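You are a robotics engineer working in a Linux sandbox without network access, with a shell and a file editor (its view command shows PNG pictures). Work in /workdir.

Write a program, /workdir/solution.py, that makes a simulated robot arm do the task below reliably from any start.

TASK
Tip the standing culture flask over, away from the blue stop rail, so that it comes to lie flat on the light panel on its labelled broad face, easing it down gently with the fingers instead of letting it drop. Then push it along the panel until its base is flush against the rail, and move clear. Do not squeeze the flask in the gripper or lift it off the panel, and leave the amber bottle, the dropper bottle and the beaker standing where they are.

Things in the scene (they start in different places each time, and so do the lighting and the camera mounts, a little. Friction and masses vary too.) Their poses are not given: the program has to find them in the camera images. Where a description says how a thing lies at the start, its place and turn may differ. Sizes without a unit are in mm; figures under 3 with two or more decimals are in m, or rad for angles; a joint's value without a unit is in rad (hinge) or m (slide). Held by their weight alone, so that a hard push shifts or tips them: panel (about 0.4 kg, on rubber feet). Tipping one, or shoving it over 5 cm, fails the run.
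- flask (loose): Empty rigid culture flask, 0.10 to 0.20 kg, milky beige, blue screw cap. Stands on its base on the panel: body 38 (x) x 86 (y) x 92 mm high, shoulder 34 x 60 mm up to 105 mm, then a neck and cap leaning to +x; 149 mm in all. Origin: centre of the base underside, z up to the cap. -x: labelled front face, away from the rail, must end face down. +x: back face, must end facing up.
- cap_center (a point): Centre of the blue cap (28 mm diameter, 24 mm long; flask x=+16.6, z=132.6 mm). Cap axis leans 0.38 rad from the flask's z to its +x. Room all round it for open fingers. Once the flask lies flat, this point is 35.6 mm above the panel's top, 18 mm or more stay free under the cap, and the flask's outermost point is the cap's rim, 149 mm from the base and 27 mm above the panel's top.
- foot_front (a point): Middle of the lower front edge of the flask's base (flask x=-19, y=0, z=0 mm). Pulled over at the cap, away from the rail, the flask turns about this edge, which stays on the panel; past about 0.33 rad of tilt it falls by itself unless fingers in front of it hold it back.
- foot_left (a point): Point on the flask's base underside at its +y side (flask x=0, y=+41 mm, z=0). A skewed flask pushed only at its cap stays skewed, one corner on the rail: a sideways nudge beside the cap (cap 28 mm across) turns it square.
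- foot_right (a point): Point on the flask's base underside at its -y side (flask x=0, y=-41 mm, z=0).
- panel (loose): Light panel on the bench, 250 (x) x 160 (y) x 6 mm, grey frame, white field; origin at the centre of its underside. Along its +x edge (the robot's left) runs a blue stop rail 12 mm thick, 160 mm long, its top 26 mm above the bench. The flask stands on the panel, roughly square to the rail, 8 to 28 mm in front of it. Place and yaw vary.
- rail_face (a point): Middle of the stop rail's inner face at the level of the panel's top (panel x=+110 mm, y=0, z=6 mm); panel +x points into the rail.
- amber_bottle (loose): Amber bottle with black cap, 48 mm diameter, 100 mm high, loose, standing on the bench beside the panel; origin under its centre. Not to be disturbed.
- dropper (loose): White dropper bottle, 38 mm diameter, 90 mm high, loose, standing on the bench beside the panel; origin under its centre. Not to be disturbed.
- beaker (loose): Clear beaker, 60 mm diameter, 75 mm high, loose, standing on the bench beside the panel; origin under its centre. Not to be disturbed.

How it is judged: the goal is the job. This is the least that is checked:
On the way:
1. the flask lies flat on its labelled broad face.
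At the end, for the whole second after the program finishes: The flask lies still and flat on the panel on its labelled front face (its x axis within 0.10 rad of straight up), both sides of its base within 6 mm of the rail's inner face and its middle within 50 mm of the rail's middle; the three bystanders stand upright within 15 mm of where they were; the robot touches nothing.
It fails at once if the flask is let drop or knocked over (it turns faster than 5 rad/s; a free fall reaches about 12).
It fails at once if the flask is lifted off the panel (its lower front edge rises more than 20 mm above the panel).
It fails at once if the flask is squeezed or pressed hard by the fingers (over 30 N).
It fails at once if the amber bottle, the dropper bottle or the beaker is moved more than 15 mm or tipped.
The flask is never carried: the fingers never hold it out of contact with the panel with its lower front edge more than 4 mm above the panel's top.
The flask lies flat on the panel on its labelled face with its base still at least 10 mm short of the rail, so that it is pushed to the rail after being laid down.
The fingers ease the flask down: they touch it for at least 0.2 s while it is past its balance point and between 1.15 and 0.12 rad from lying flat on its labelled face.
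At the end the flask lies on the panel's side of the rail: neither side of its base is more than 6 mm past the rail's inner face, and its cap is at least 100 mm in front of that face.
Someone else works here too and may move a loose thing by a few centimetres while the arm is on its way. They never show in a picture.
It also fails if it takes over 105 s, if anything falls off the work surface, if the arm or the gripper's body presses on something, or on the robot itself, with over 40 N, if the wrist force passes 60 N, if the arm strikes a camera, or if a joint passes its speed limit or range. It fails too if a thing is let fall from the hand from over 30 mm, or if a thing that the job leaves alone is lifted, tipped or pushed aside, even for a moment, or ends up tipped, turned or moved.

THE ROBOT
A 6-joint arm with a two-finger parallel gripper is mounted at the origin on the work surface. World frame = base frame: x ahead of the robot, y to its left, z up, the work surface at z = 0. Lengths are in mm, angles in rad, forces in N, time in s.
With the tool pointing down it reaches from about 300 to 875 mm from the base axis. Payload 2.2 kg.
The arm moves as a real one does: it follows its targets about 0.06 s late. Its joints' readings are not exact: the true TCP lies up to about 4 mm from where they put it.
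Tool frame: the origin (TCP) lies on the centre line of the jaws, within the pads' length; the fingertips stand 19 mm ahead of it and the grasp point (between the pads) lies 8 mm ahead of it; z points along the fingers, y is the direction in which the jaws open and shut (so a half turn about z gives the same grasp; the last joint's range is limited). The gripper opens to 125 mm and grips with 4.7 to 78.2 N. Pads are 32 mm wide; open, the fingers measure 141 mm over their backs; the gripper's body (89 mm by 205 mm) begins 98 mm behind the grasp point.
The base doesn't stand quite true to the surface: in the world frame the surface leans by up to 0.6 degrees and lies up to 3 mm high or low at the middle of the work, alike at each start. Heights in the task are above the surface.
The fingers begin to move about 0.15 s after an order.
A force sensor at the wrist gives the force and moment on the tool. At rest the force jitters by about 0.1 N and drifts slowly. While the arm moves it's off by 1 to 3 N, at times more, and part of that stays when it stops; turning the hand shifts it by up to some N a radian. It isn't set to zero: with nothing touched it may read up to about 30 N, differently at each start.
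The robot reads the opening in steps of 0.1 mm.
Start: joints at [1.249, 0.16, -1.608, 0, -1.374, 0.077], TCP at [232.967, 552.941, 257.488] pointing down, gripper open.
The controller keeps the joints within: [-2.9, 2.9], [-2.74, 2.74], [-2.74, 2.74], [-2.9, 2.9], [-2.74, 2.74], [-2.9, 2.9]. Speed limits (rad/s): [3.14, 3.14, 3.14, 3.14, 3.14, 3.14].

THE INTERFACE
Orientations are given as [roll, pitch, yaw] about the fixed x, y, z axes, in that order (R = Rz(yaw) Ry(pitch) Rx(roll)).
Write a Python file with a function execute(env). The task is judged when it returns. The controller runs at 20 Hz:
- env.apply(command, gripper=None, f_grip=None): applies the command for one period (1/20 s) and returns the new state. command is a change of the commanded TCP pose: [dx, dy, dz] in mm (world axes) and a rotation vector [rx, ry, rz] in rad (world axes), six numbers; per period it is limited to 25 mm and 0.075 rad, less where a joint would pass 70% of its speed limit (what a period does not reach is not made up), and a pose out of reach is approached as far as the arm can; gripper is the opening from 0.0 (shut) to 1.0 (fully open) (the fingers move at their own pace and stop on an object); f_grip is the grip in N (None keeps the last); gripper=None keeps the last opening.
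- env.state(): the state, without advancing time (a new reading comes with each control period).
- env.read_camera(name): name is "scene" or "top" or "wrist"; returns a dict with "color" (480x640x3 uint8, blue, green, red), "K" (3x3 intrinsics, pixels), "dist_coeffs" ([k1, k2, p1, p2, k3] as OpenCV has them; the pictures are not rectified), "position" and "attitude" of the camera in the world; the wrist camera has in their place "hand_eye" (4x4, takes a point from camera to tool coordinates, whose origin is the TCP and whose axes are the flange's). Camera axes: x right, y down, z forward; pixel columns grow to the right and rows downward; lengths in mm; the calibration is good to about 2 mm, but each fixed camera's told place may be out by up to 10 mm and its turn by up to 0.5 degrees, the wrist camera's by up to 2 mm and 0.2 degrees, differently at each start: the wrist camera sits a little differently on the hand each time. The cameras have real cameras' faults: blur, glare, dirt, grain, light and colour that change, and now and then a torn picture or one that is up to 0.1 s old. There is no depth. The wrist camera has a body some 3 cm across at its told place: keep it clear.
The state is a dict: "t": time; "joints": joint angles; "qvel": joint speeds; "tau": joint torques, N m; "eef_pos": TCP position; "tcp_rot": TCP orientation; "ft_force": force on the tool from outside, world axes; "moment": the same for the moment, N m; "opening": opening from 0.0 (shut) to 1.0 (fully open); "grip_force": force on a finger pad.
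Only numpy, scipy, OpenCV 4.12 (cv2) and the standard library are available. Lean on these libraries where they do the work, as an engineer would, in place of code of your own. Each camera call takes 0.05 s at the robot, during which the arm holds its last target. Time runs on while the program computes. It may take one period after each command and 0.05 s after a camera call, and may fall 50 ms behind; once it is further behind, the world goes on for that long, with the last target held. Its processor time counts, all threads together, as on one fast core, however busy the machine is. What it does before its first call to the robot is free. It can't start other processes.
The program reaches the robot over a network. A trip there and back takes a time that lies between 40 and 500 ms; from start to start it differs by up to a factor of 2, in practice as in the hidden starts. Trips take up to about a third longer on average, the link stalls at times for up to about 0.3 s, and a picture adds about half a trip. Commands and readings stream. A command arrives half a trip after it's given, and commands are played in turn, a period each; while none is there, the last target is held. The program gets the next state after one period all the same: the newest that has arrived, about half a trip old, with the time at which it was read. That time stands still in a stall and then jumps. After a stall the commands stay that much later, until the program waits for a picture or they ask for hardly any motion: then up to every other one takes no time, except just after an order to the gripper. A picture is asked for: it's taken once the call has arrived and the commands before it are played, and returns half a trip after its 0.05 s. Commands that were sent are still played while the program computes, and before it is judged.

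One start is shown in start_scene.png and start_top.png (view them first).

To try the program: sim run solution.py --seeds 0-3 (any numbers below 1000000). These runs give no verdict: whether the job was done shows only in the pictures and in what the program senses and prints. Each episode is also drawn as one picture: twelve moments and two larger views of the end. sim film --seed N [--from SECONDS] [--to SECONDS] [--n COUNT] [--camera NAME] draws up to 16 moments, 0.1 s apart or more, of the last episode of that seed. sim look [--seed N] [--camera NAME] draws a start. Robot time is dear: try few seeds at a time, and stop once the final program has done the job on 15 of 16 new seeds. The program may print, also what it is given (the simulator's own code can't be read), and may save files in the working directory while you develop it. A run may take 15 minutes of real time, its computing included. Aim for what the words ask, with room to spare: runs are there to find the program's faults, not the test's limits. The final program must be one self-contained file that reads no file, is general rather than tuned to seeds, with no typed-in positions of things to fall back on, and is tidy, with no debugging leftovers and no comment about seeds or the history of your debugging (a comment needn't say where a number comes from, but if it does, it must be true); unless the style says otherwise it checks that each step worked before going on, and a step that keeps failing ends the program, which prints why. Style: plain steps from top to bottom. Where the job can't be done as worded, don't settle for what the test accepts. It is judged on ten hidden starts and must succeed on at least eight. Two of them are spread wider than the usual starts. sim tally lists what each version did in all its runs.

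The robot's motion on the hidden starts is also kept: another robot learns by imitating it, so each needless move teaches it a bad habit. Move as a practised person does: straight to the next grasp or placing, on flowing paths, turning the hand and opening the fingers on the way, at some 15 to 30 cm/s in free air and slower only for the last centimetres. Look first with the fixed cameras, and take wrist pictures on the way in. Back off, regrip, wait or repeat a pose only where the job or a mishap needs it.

View /workdir/start_scene.png

View /workdir/start_top.png

```bash
cd /workdir; ls -la; sim --help; sim run --help; sim look --help; sim film --help; nproc; python3 -V
```

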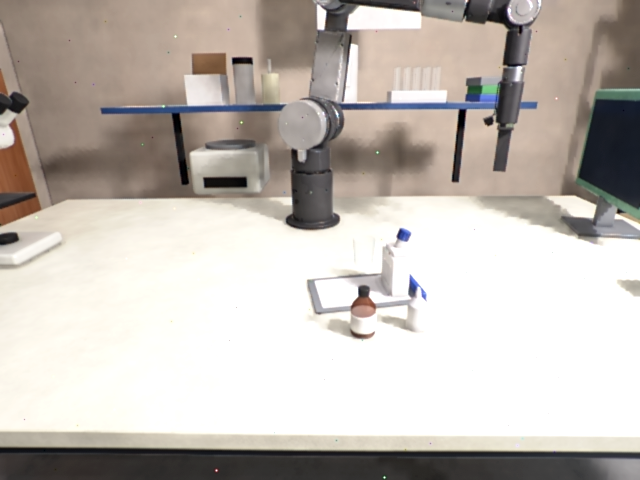

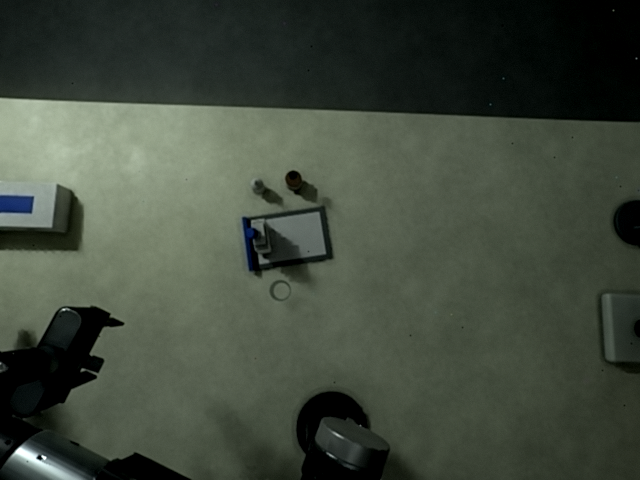

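```text
total 576
drwxr-xr-x  3 agent agent   4096 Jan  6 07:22 .
drwxr-xr-x 23 root  root    4096 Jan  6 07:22 ..
drwxr-xr-x  2 agent agent   4096 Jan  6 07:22 pics
-rw-r--r--  1 agent agent 231655 Jan  1  1970 start_scene.png
-rw-r--r--  1 agent agent 340513 Jan  1  1970 start_top.png
usage: sim [-h] {run,look,film,tally} ...

positional arguments:
  {run,look,film,tally}

options:
  -h, --help            show this help message and exit
usage: sim run [-h] [--seeds SEEDS] [--film] program

positional arguments:
  program

options:
  -h, --help     show this help message and exit
  --seeds SEEDS
  --film
usage: sim look [-h] [--seed SEED] [--camera CAMERA]

options:
  -h, --help       show this help message and exit
  --seed SEED
  --camera CAMERA
usage: sim film [-h] [--seed SEED] [--from START] [--to STOP] [--n N]
                [--camera CAMERA]

options:
  -h, --help       show this help message and exit
  --seed SEED
  --from START
  --to STOP
  --n N
  --camera CAMERA
4
Python 3.13.15
```

```bash
cd /workdir; for s in 1 2 3; do sim look --seed $s; done; sim look --seed 1 --camera wrist; ls -la pics; sim tally
```

```text
picture: /workdir/pics/look_1.png
picture: /workdir/pics/look_2.png
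picture: /workdir/pics/look_3.png
picture: /workdir/pics/look_4.png
total 1164
drwxr-xr-x 2 agent agent   4096 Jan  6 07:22 .
drwxr-xr-x 3 agent agent   4096 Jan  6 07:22 ..
-rw-r--r-- 1 agent agent 294966 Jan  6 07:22 look_1.png
-rw-r--r-- 1 agent agent 280505 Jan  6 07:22 look_2.png
-rw-r--r-- 1 agent agent 290025 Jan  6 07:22 look_3.png
-rw-r--r-- 1 agent agent 308047 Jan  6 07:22 look_4.png
no runs yet
```

View /workdir/pics/look_1.png

View /workdir/pics/look_2.png

View /workdir/pics/look_4.png

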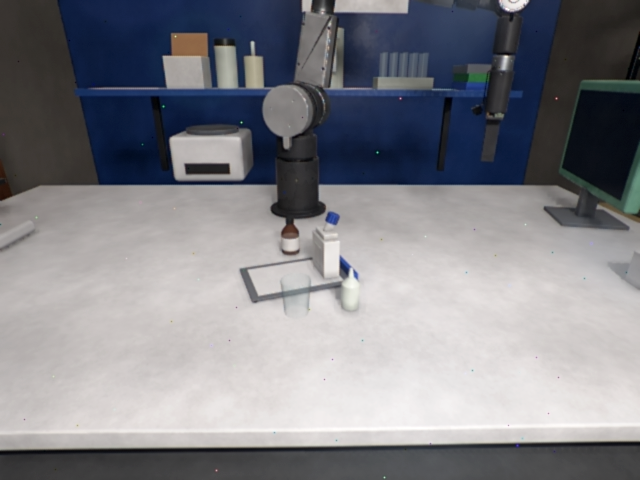

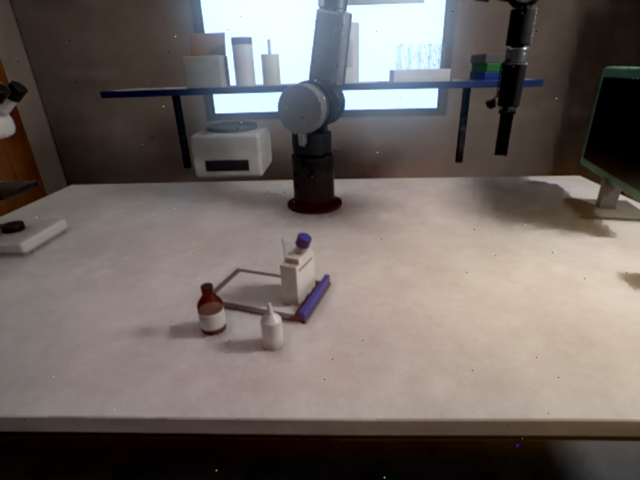

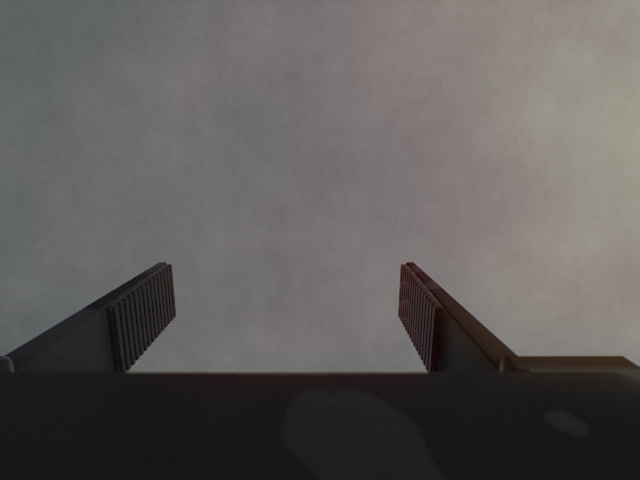

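```bash
cd /workdir; mkdir -p dev data; cat > dev/probe.py <<'E'
import numpy as np, pickle, time, os
from scipy.spatial.transform import Rotation as Ro
def execute(env):
    np.set_printoptions(precision=3,suppress=True)
    s=env.state(); print(s)
    D=[]
    def shot(n):
        c=env.read_camera(n); s=env.state(); D.append((n,c,s)); return c
    for n in ('scene','top','wrist'):
        c=shot(n); print(n,{k:np.array(v) for k,v in c.items() if k!='color'}, env.state()['t'])
    P=np.array(s['eef_pos'],float); R=Ro.from_euler('xyz',s['tcp_rot'])
    print(R.as_matrix())
    def go(p,r,T,g=None):
        nonlocal P,R
        n=int(T*20); p=np.array(p,float); rv=(r*R.inv()).as_rotvec(); u0=0
        for i in range(1,n+1):
            u=i/n; u=u*u*(3-2*u)
            s=env.apply(np.r_[(p-P)*(u-u0),rv*(u-u0)],g); u0=u
        P,R=p,r
        for i in range(10): s=env.apply(np.zeros(6))
        print(s['t'],np.array(s['eef_pos']),p,np.array(s['joints']),np.array(s['ft_force']))
    R0=Ro.from_euler('z',-1.172)*R
    print(R0.as_matrix())
    go([560,80,270],R0,2.5,0.36); shot('wrist'); shot('scene')
    go([560,60,200],R0,1); shot('wrist')
    go([560,-40,230],Ro.from_euler('x',0.8)*R0,1.5); shot('wrist'); shot('scene'); shot('top')
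    pickle.dump(D,open('data/probe_%d.pkl'%len(os.listdir('data')),'wb'))
E
sim run dev/probe.py --seeds 1; ls data
```

```text
seed 1: ran (10.55 s)
  peaks (forces smoothed over 0.04 s; joint_speed as a share of its limit): {'wrist_N': 1.23, 'joint_speed': 0.27}
  printed:
    {'t': 0.0, 'joints': array([ 1.249,  0.16 , -1.618,  0.002, -1.374,  0.077]), 'qvel': array([-0.001,  0.001, -0.003, -0.   ,  0.003,  0.002]), 'tau': array([  0.343, -43.97 ,  30.237,  -1.744,  -0.079,   0.005]), 'eef_pos': array([230.618, 548.492, 251.846]), 'tcp_rot': array([-3.14 ,  0.01 ,  1.171]), 'ft_force': array([ 1.512, -9.333, -4.274]), 'moment': array([-0.093,  0.044, -0.114]), 'grip_force': 0.0, 'opening': 1.0001599488163784}
    scene {'K': array([[391.97,   0.  , 324.31],
           [  0.  , 391.51, 243.04],
           [  0.  ,   0.  ,   1.  ]]), 'dist_coeffs': array([-0.053,  0.058,  0.   ,  0.   , -0.019]), 'position': array([1334.349,   63.283,  445.026]), 'attitude': array([-1.987, -0.006,  1.551])} 0.2167
    top {'K': array([[425.72,   0.  , 319.5 ],
           [  0.  , 425.72, 239.5 ],
           [  0.  ,   0.  ,   1.  ]]), 'dist_coeffs': array([-0.05,  0.06,  0.  ,  0.  ,  0.  ]), 'position': array([ 314.805,   79.989, 1247.766]), 'attitude': array([-2.95 ,  0.002, -1.59 ])} 0.525
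    wrist {'K': array([[388.57,   0.  , 314.81],
           [  0.  , 388.52, 244.15],
           [  0.  ,   0.  ,   1.  ]]), 'dist_coeffs': array([-0.05 ,  0.052, -0.   ,  0.001, -0.015]), 'hand_eye': array([[   0.001,   -0.975,   -0.221,   71.191],
           [   1.   ,    0.001,   -0.   ,   15.471],
           [   0.   ,   -0.221,    0.975, -185.856],
           [   0.   ,    0.   ,    0.   ,    1.   ]])} 0.825
    [[ 0.389  0.921 -0.005]
     [ 0.921 -0.389 -0.009]
     [-0.01  -0.001 -1.   ]]
    [[ 1.    -0.001 -0.01 ]
     [-0.001 -1.     0.001]
     [-0.01  -0.001 -1.   ]]
    3.825 [562.133  84.161 275.52 ] [560.  80. 270.] [ 0.23   0.075 -1.667 -0.    -1.4    0.23 ] [ 1.198 -9.298 -4.653]
    5.9333 [562.475  64.329 205.609] [560.  60. 200.] [ 0.195  0.11  -1.762 -0.    -1.27   0.195] [ 1.226 -9.376 -4.079]
    8.25 [562.377 -35.781 235.507] [560. -40. 230.] [-0.447  0.354 -1.563  0.704 -1.626 -0.555] [ 1.028 -9.464 -4.608]
seed 1 drawn, picture: /workdir/pics/film_1_1.png
1 run
probe_0.pkl
```

```bash
cd /workdir; cat > dev/show.py <<'E'
import pickle,sys,cv2,numpy as np
np.set_printoptions(precision=3,suppress=True)
D=pickle.load(open(sys.argv[1],'rb'))
for n,c,s in D: print(n,s['t'],s['eef_pos'],s['tcp_rot'],s['opening'])
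im=[D[int(i)][1]['color'] for i in sys.argv[2:]]
while len(im)%2: im.append(im[0]*0)
cv2.imwrite('pics/v.png',np.vstack([np.hstack(im[i:i+2]) for i in range(0,len(im),2)]))
E
python3 dev/show.py data/probe_0.pkl 3 5 6 7 8 1
```

View /workdir/pics/v.png

```text
scene 0.2167 [230.656 548.471 251.844] [-3.14   0.01   1.171] 1.0001599488163784
top 0.525 [230.651 548.479 251.854] [-3.14   0.01   1.171] 1.0001599488163784
wrist 0.825 [230.645 548.476 251.84 ] [-3.14   0.01   1.171] 1.0001599488163784
wrist 4.1333 [562.393  84.219 275.812] [ 3.142 -0.    -0.   ] 0.35972488803582847
scene 4.4333 [562.381  84.241 275.659] [ 3.142 -0.    -0.   ] 0.35972488803582847
wrist 6.25 [562.279  64.286 205.378] [ 3.141  0.    -0.   ] 0.35972488803582847
wrist 8.5583 [562.27  -35.529 235.576] [-2.342  0.     0.   ] 0.35972488803582847
scene 8.8667 [562.438 -35.612 235.799] [-2.342 -0.     0.   ] 0.35972488803582847
top 9.1667 [562.434 -35.615 235.761] [-2.342 -0.     0.   ] 0.35972488803582847
```

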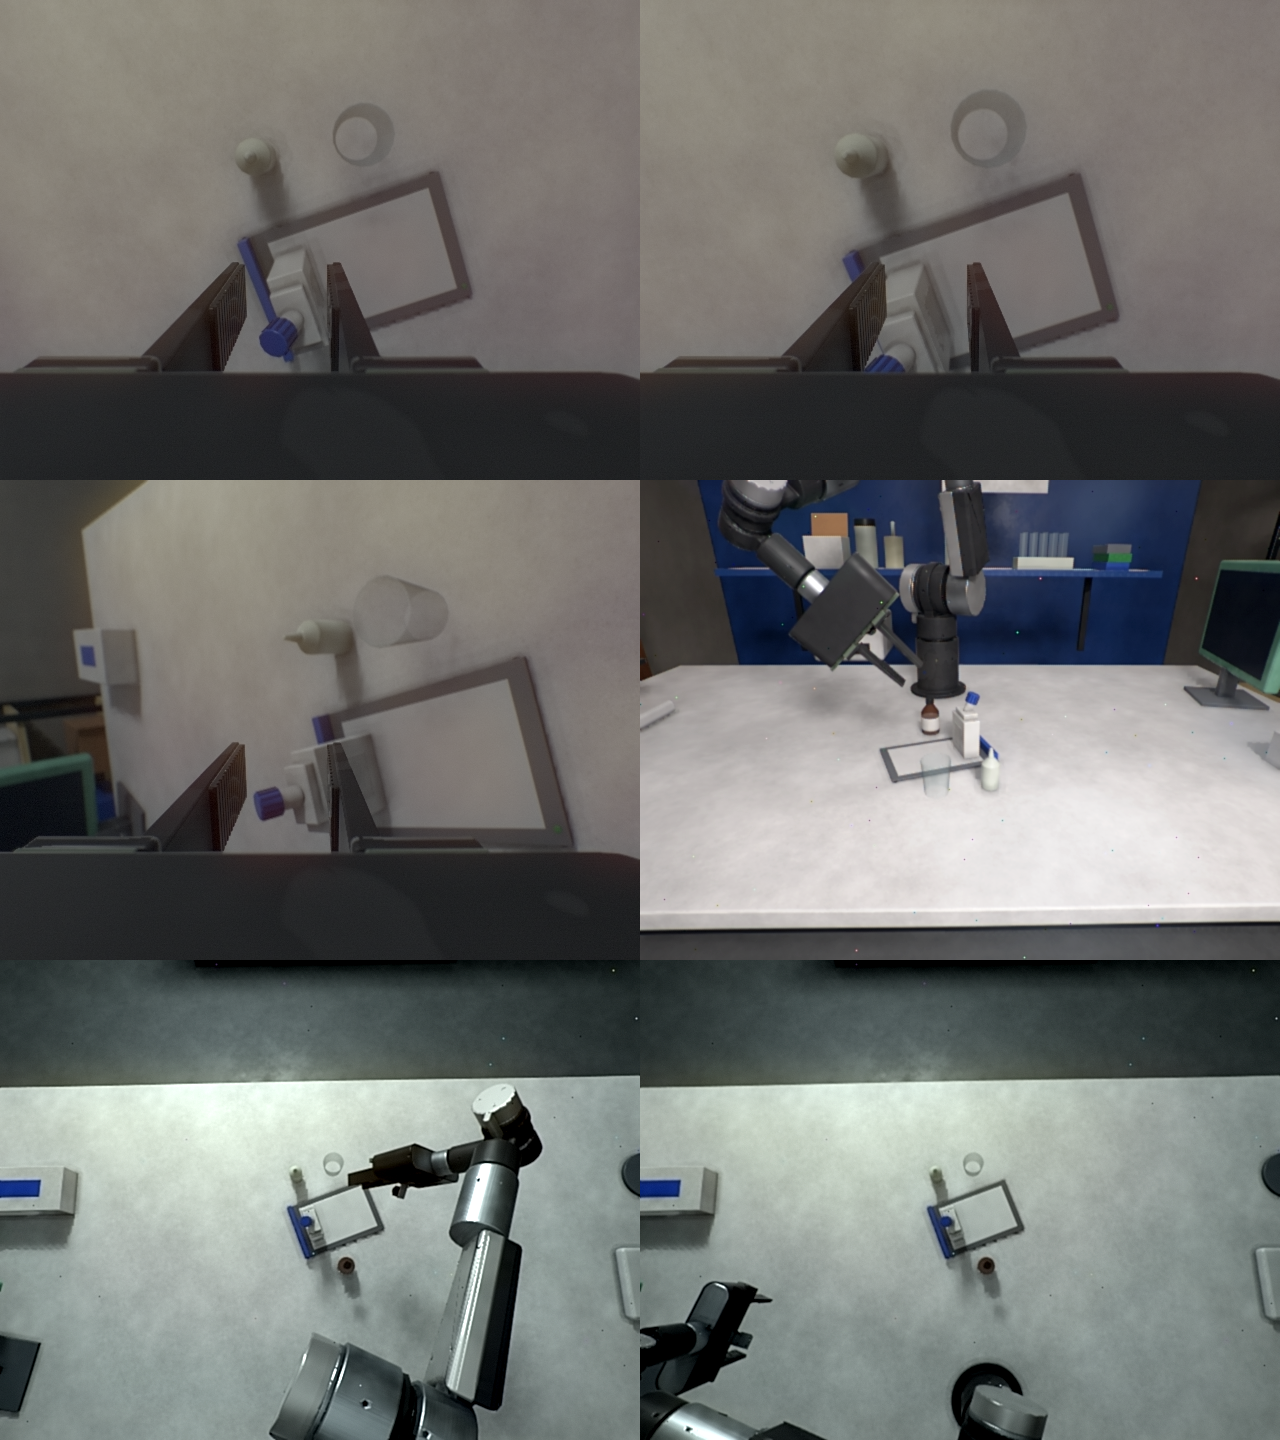

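```bash
cd /workdir; mkdir -p looks; for s in $(seq 0 23); do f=$(sim look --seed $s --camera top | awk '{print $2}'); mv $f looks/top_$s.png;  f=$(sim look --seed $s --camera scene | awk '{print $2}'); mv $f looks/scene_$s.png; done
python3 -c "
import cv2,numpy as np
im=[cv2.resize(cv2.imread(f'looks/top_{s}.png')[140:340,200:440],None,fx=1.35,fy=1.35) for s in range(24)]
cv2.imwrite('pics/v.png',np.vstack([np.hstack(im[i:i+6]) for i in range(0,24,6)]))
im=[cv2.resize(cv2.imread(f'looks/scene_{s}.png')[180:380,200:440],None,fx=1.35,fy=1.35) for s in range(24)]
cv2.imwrite('pics/w.png',np.vstack([np.hstack(im[i:i+6]) for i in range(0,24,6)]))"
```

View /workdir/pics/v.png

View /workdir/pics/w.png

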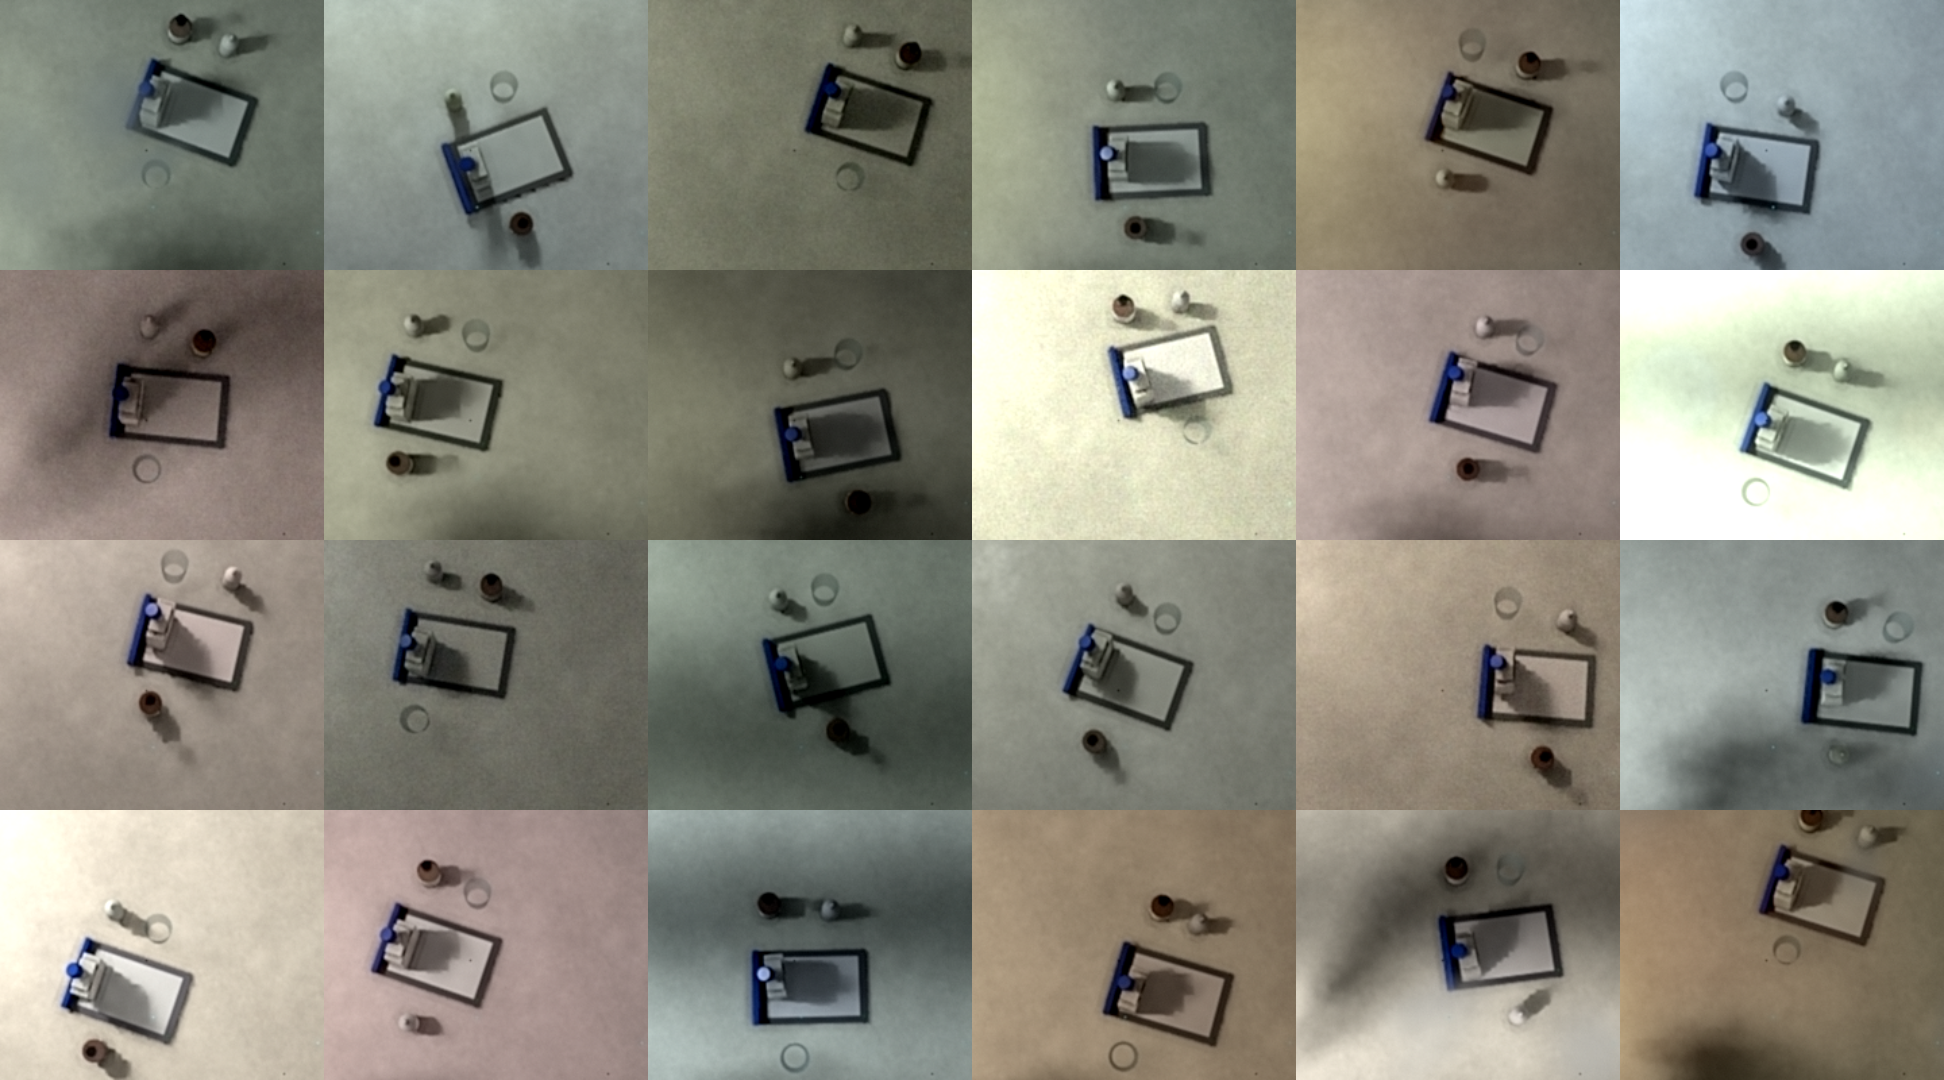

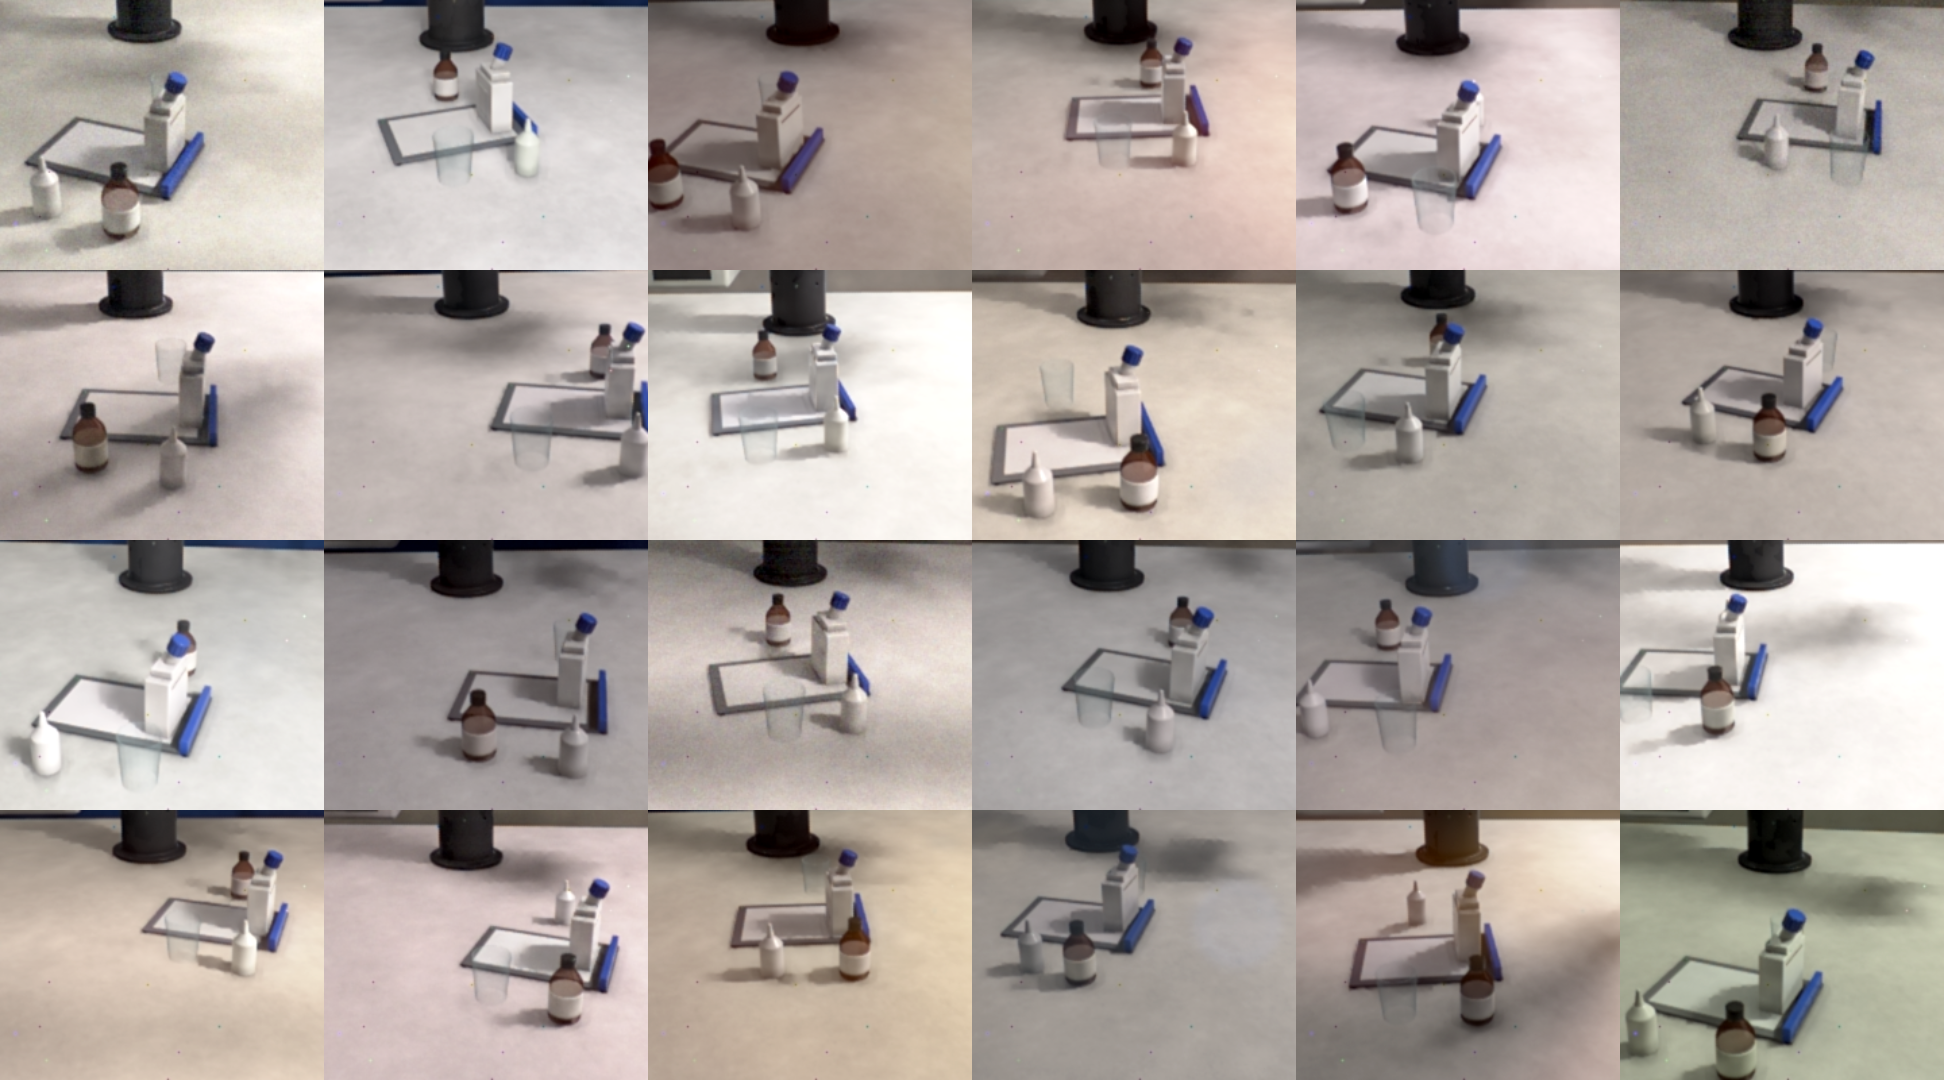

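```bash
cd /workdir; python3 -c "
import cv2,numpy as np,pickle
D=pickle.load(open('data/probe_0.pkl','rb'))
a=D[3][1]['color'][160:380,220:480]; b=D[6][1]['color'][160:380,220:480]
f=lambda a:cv2.resize(np.clip((a.astype(float)-20)*1.9,0,255).astype('uint8'),None,fx=3.7,fy=3.7,interpolation=cv2.INTER_CUBIC)
c=D[4][1]['color'][0:220,200:460];d=D[7][1]['color'][80:300,140:400]
g=lambda a:cv2.resize(a,None,fx=3.7,fy=3.7,interpolation=cv2.INTER_CUBIC)
cv2.imwrite('pics/v.png',np.vstack([np.hstack([f(a),f(b)]),np.hstack([g(c),g(d)])]))"
```

View /workdir/pics/v.png

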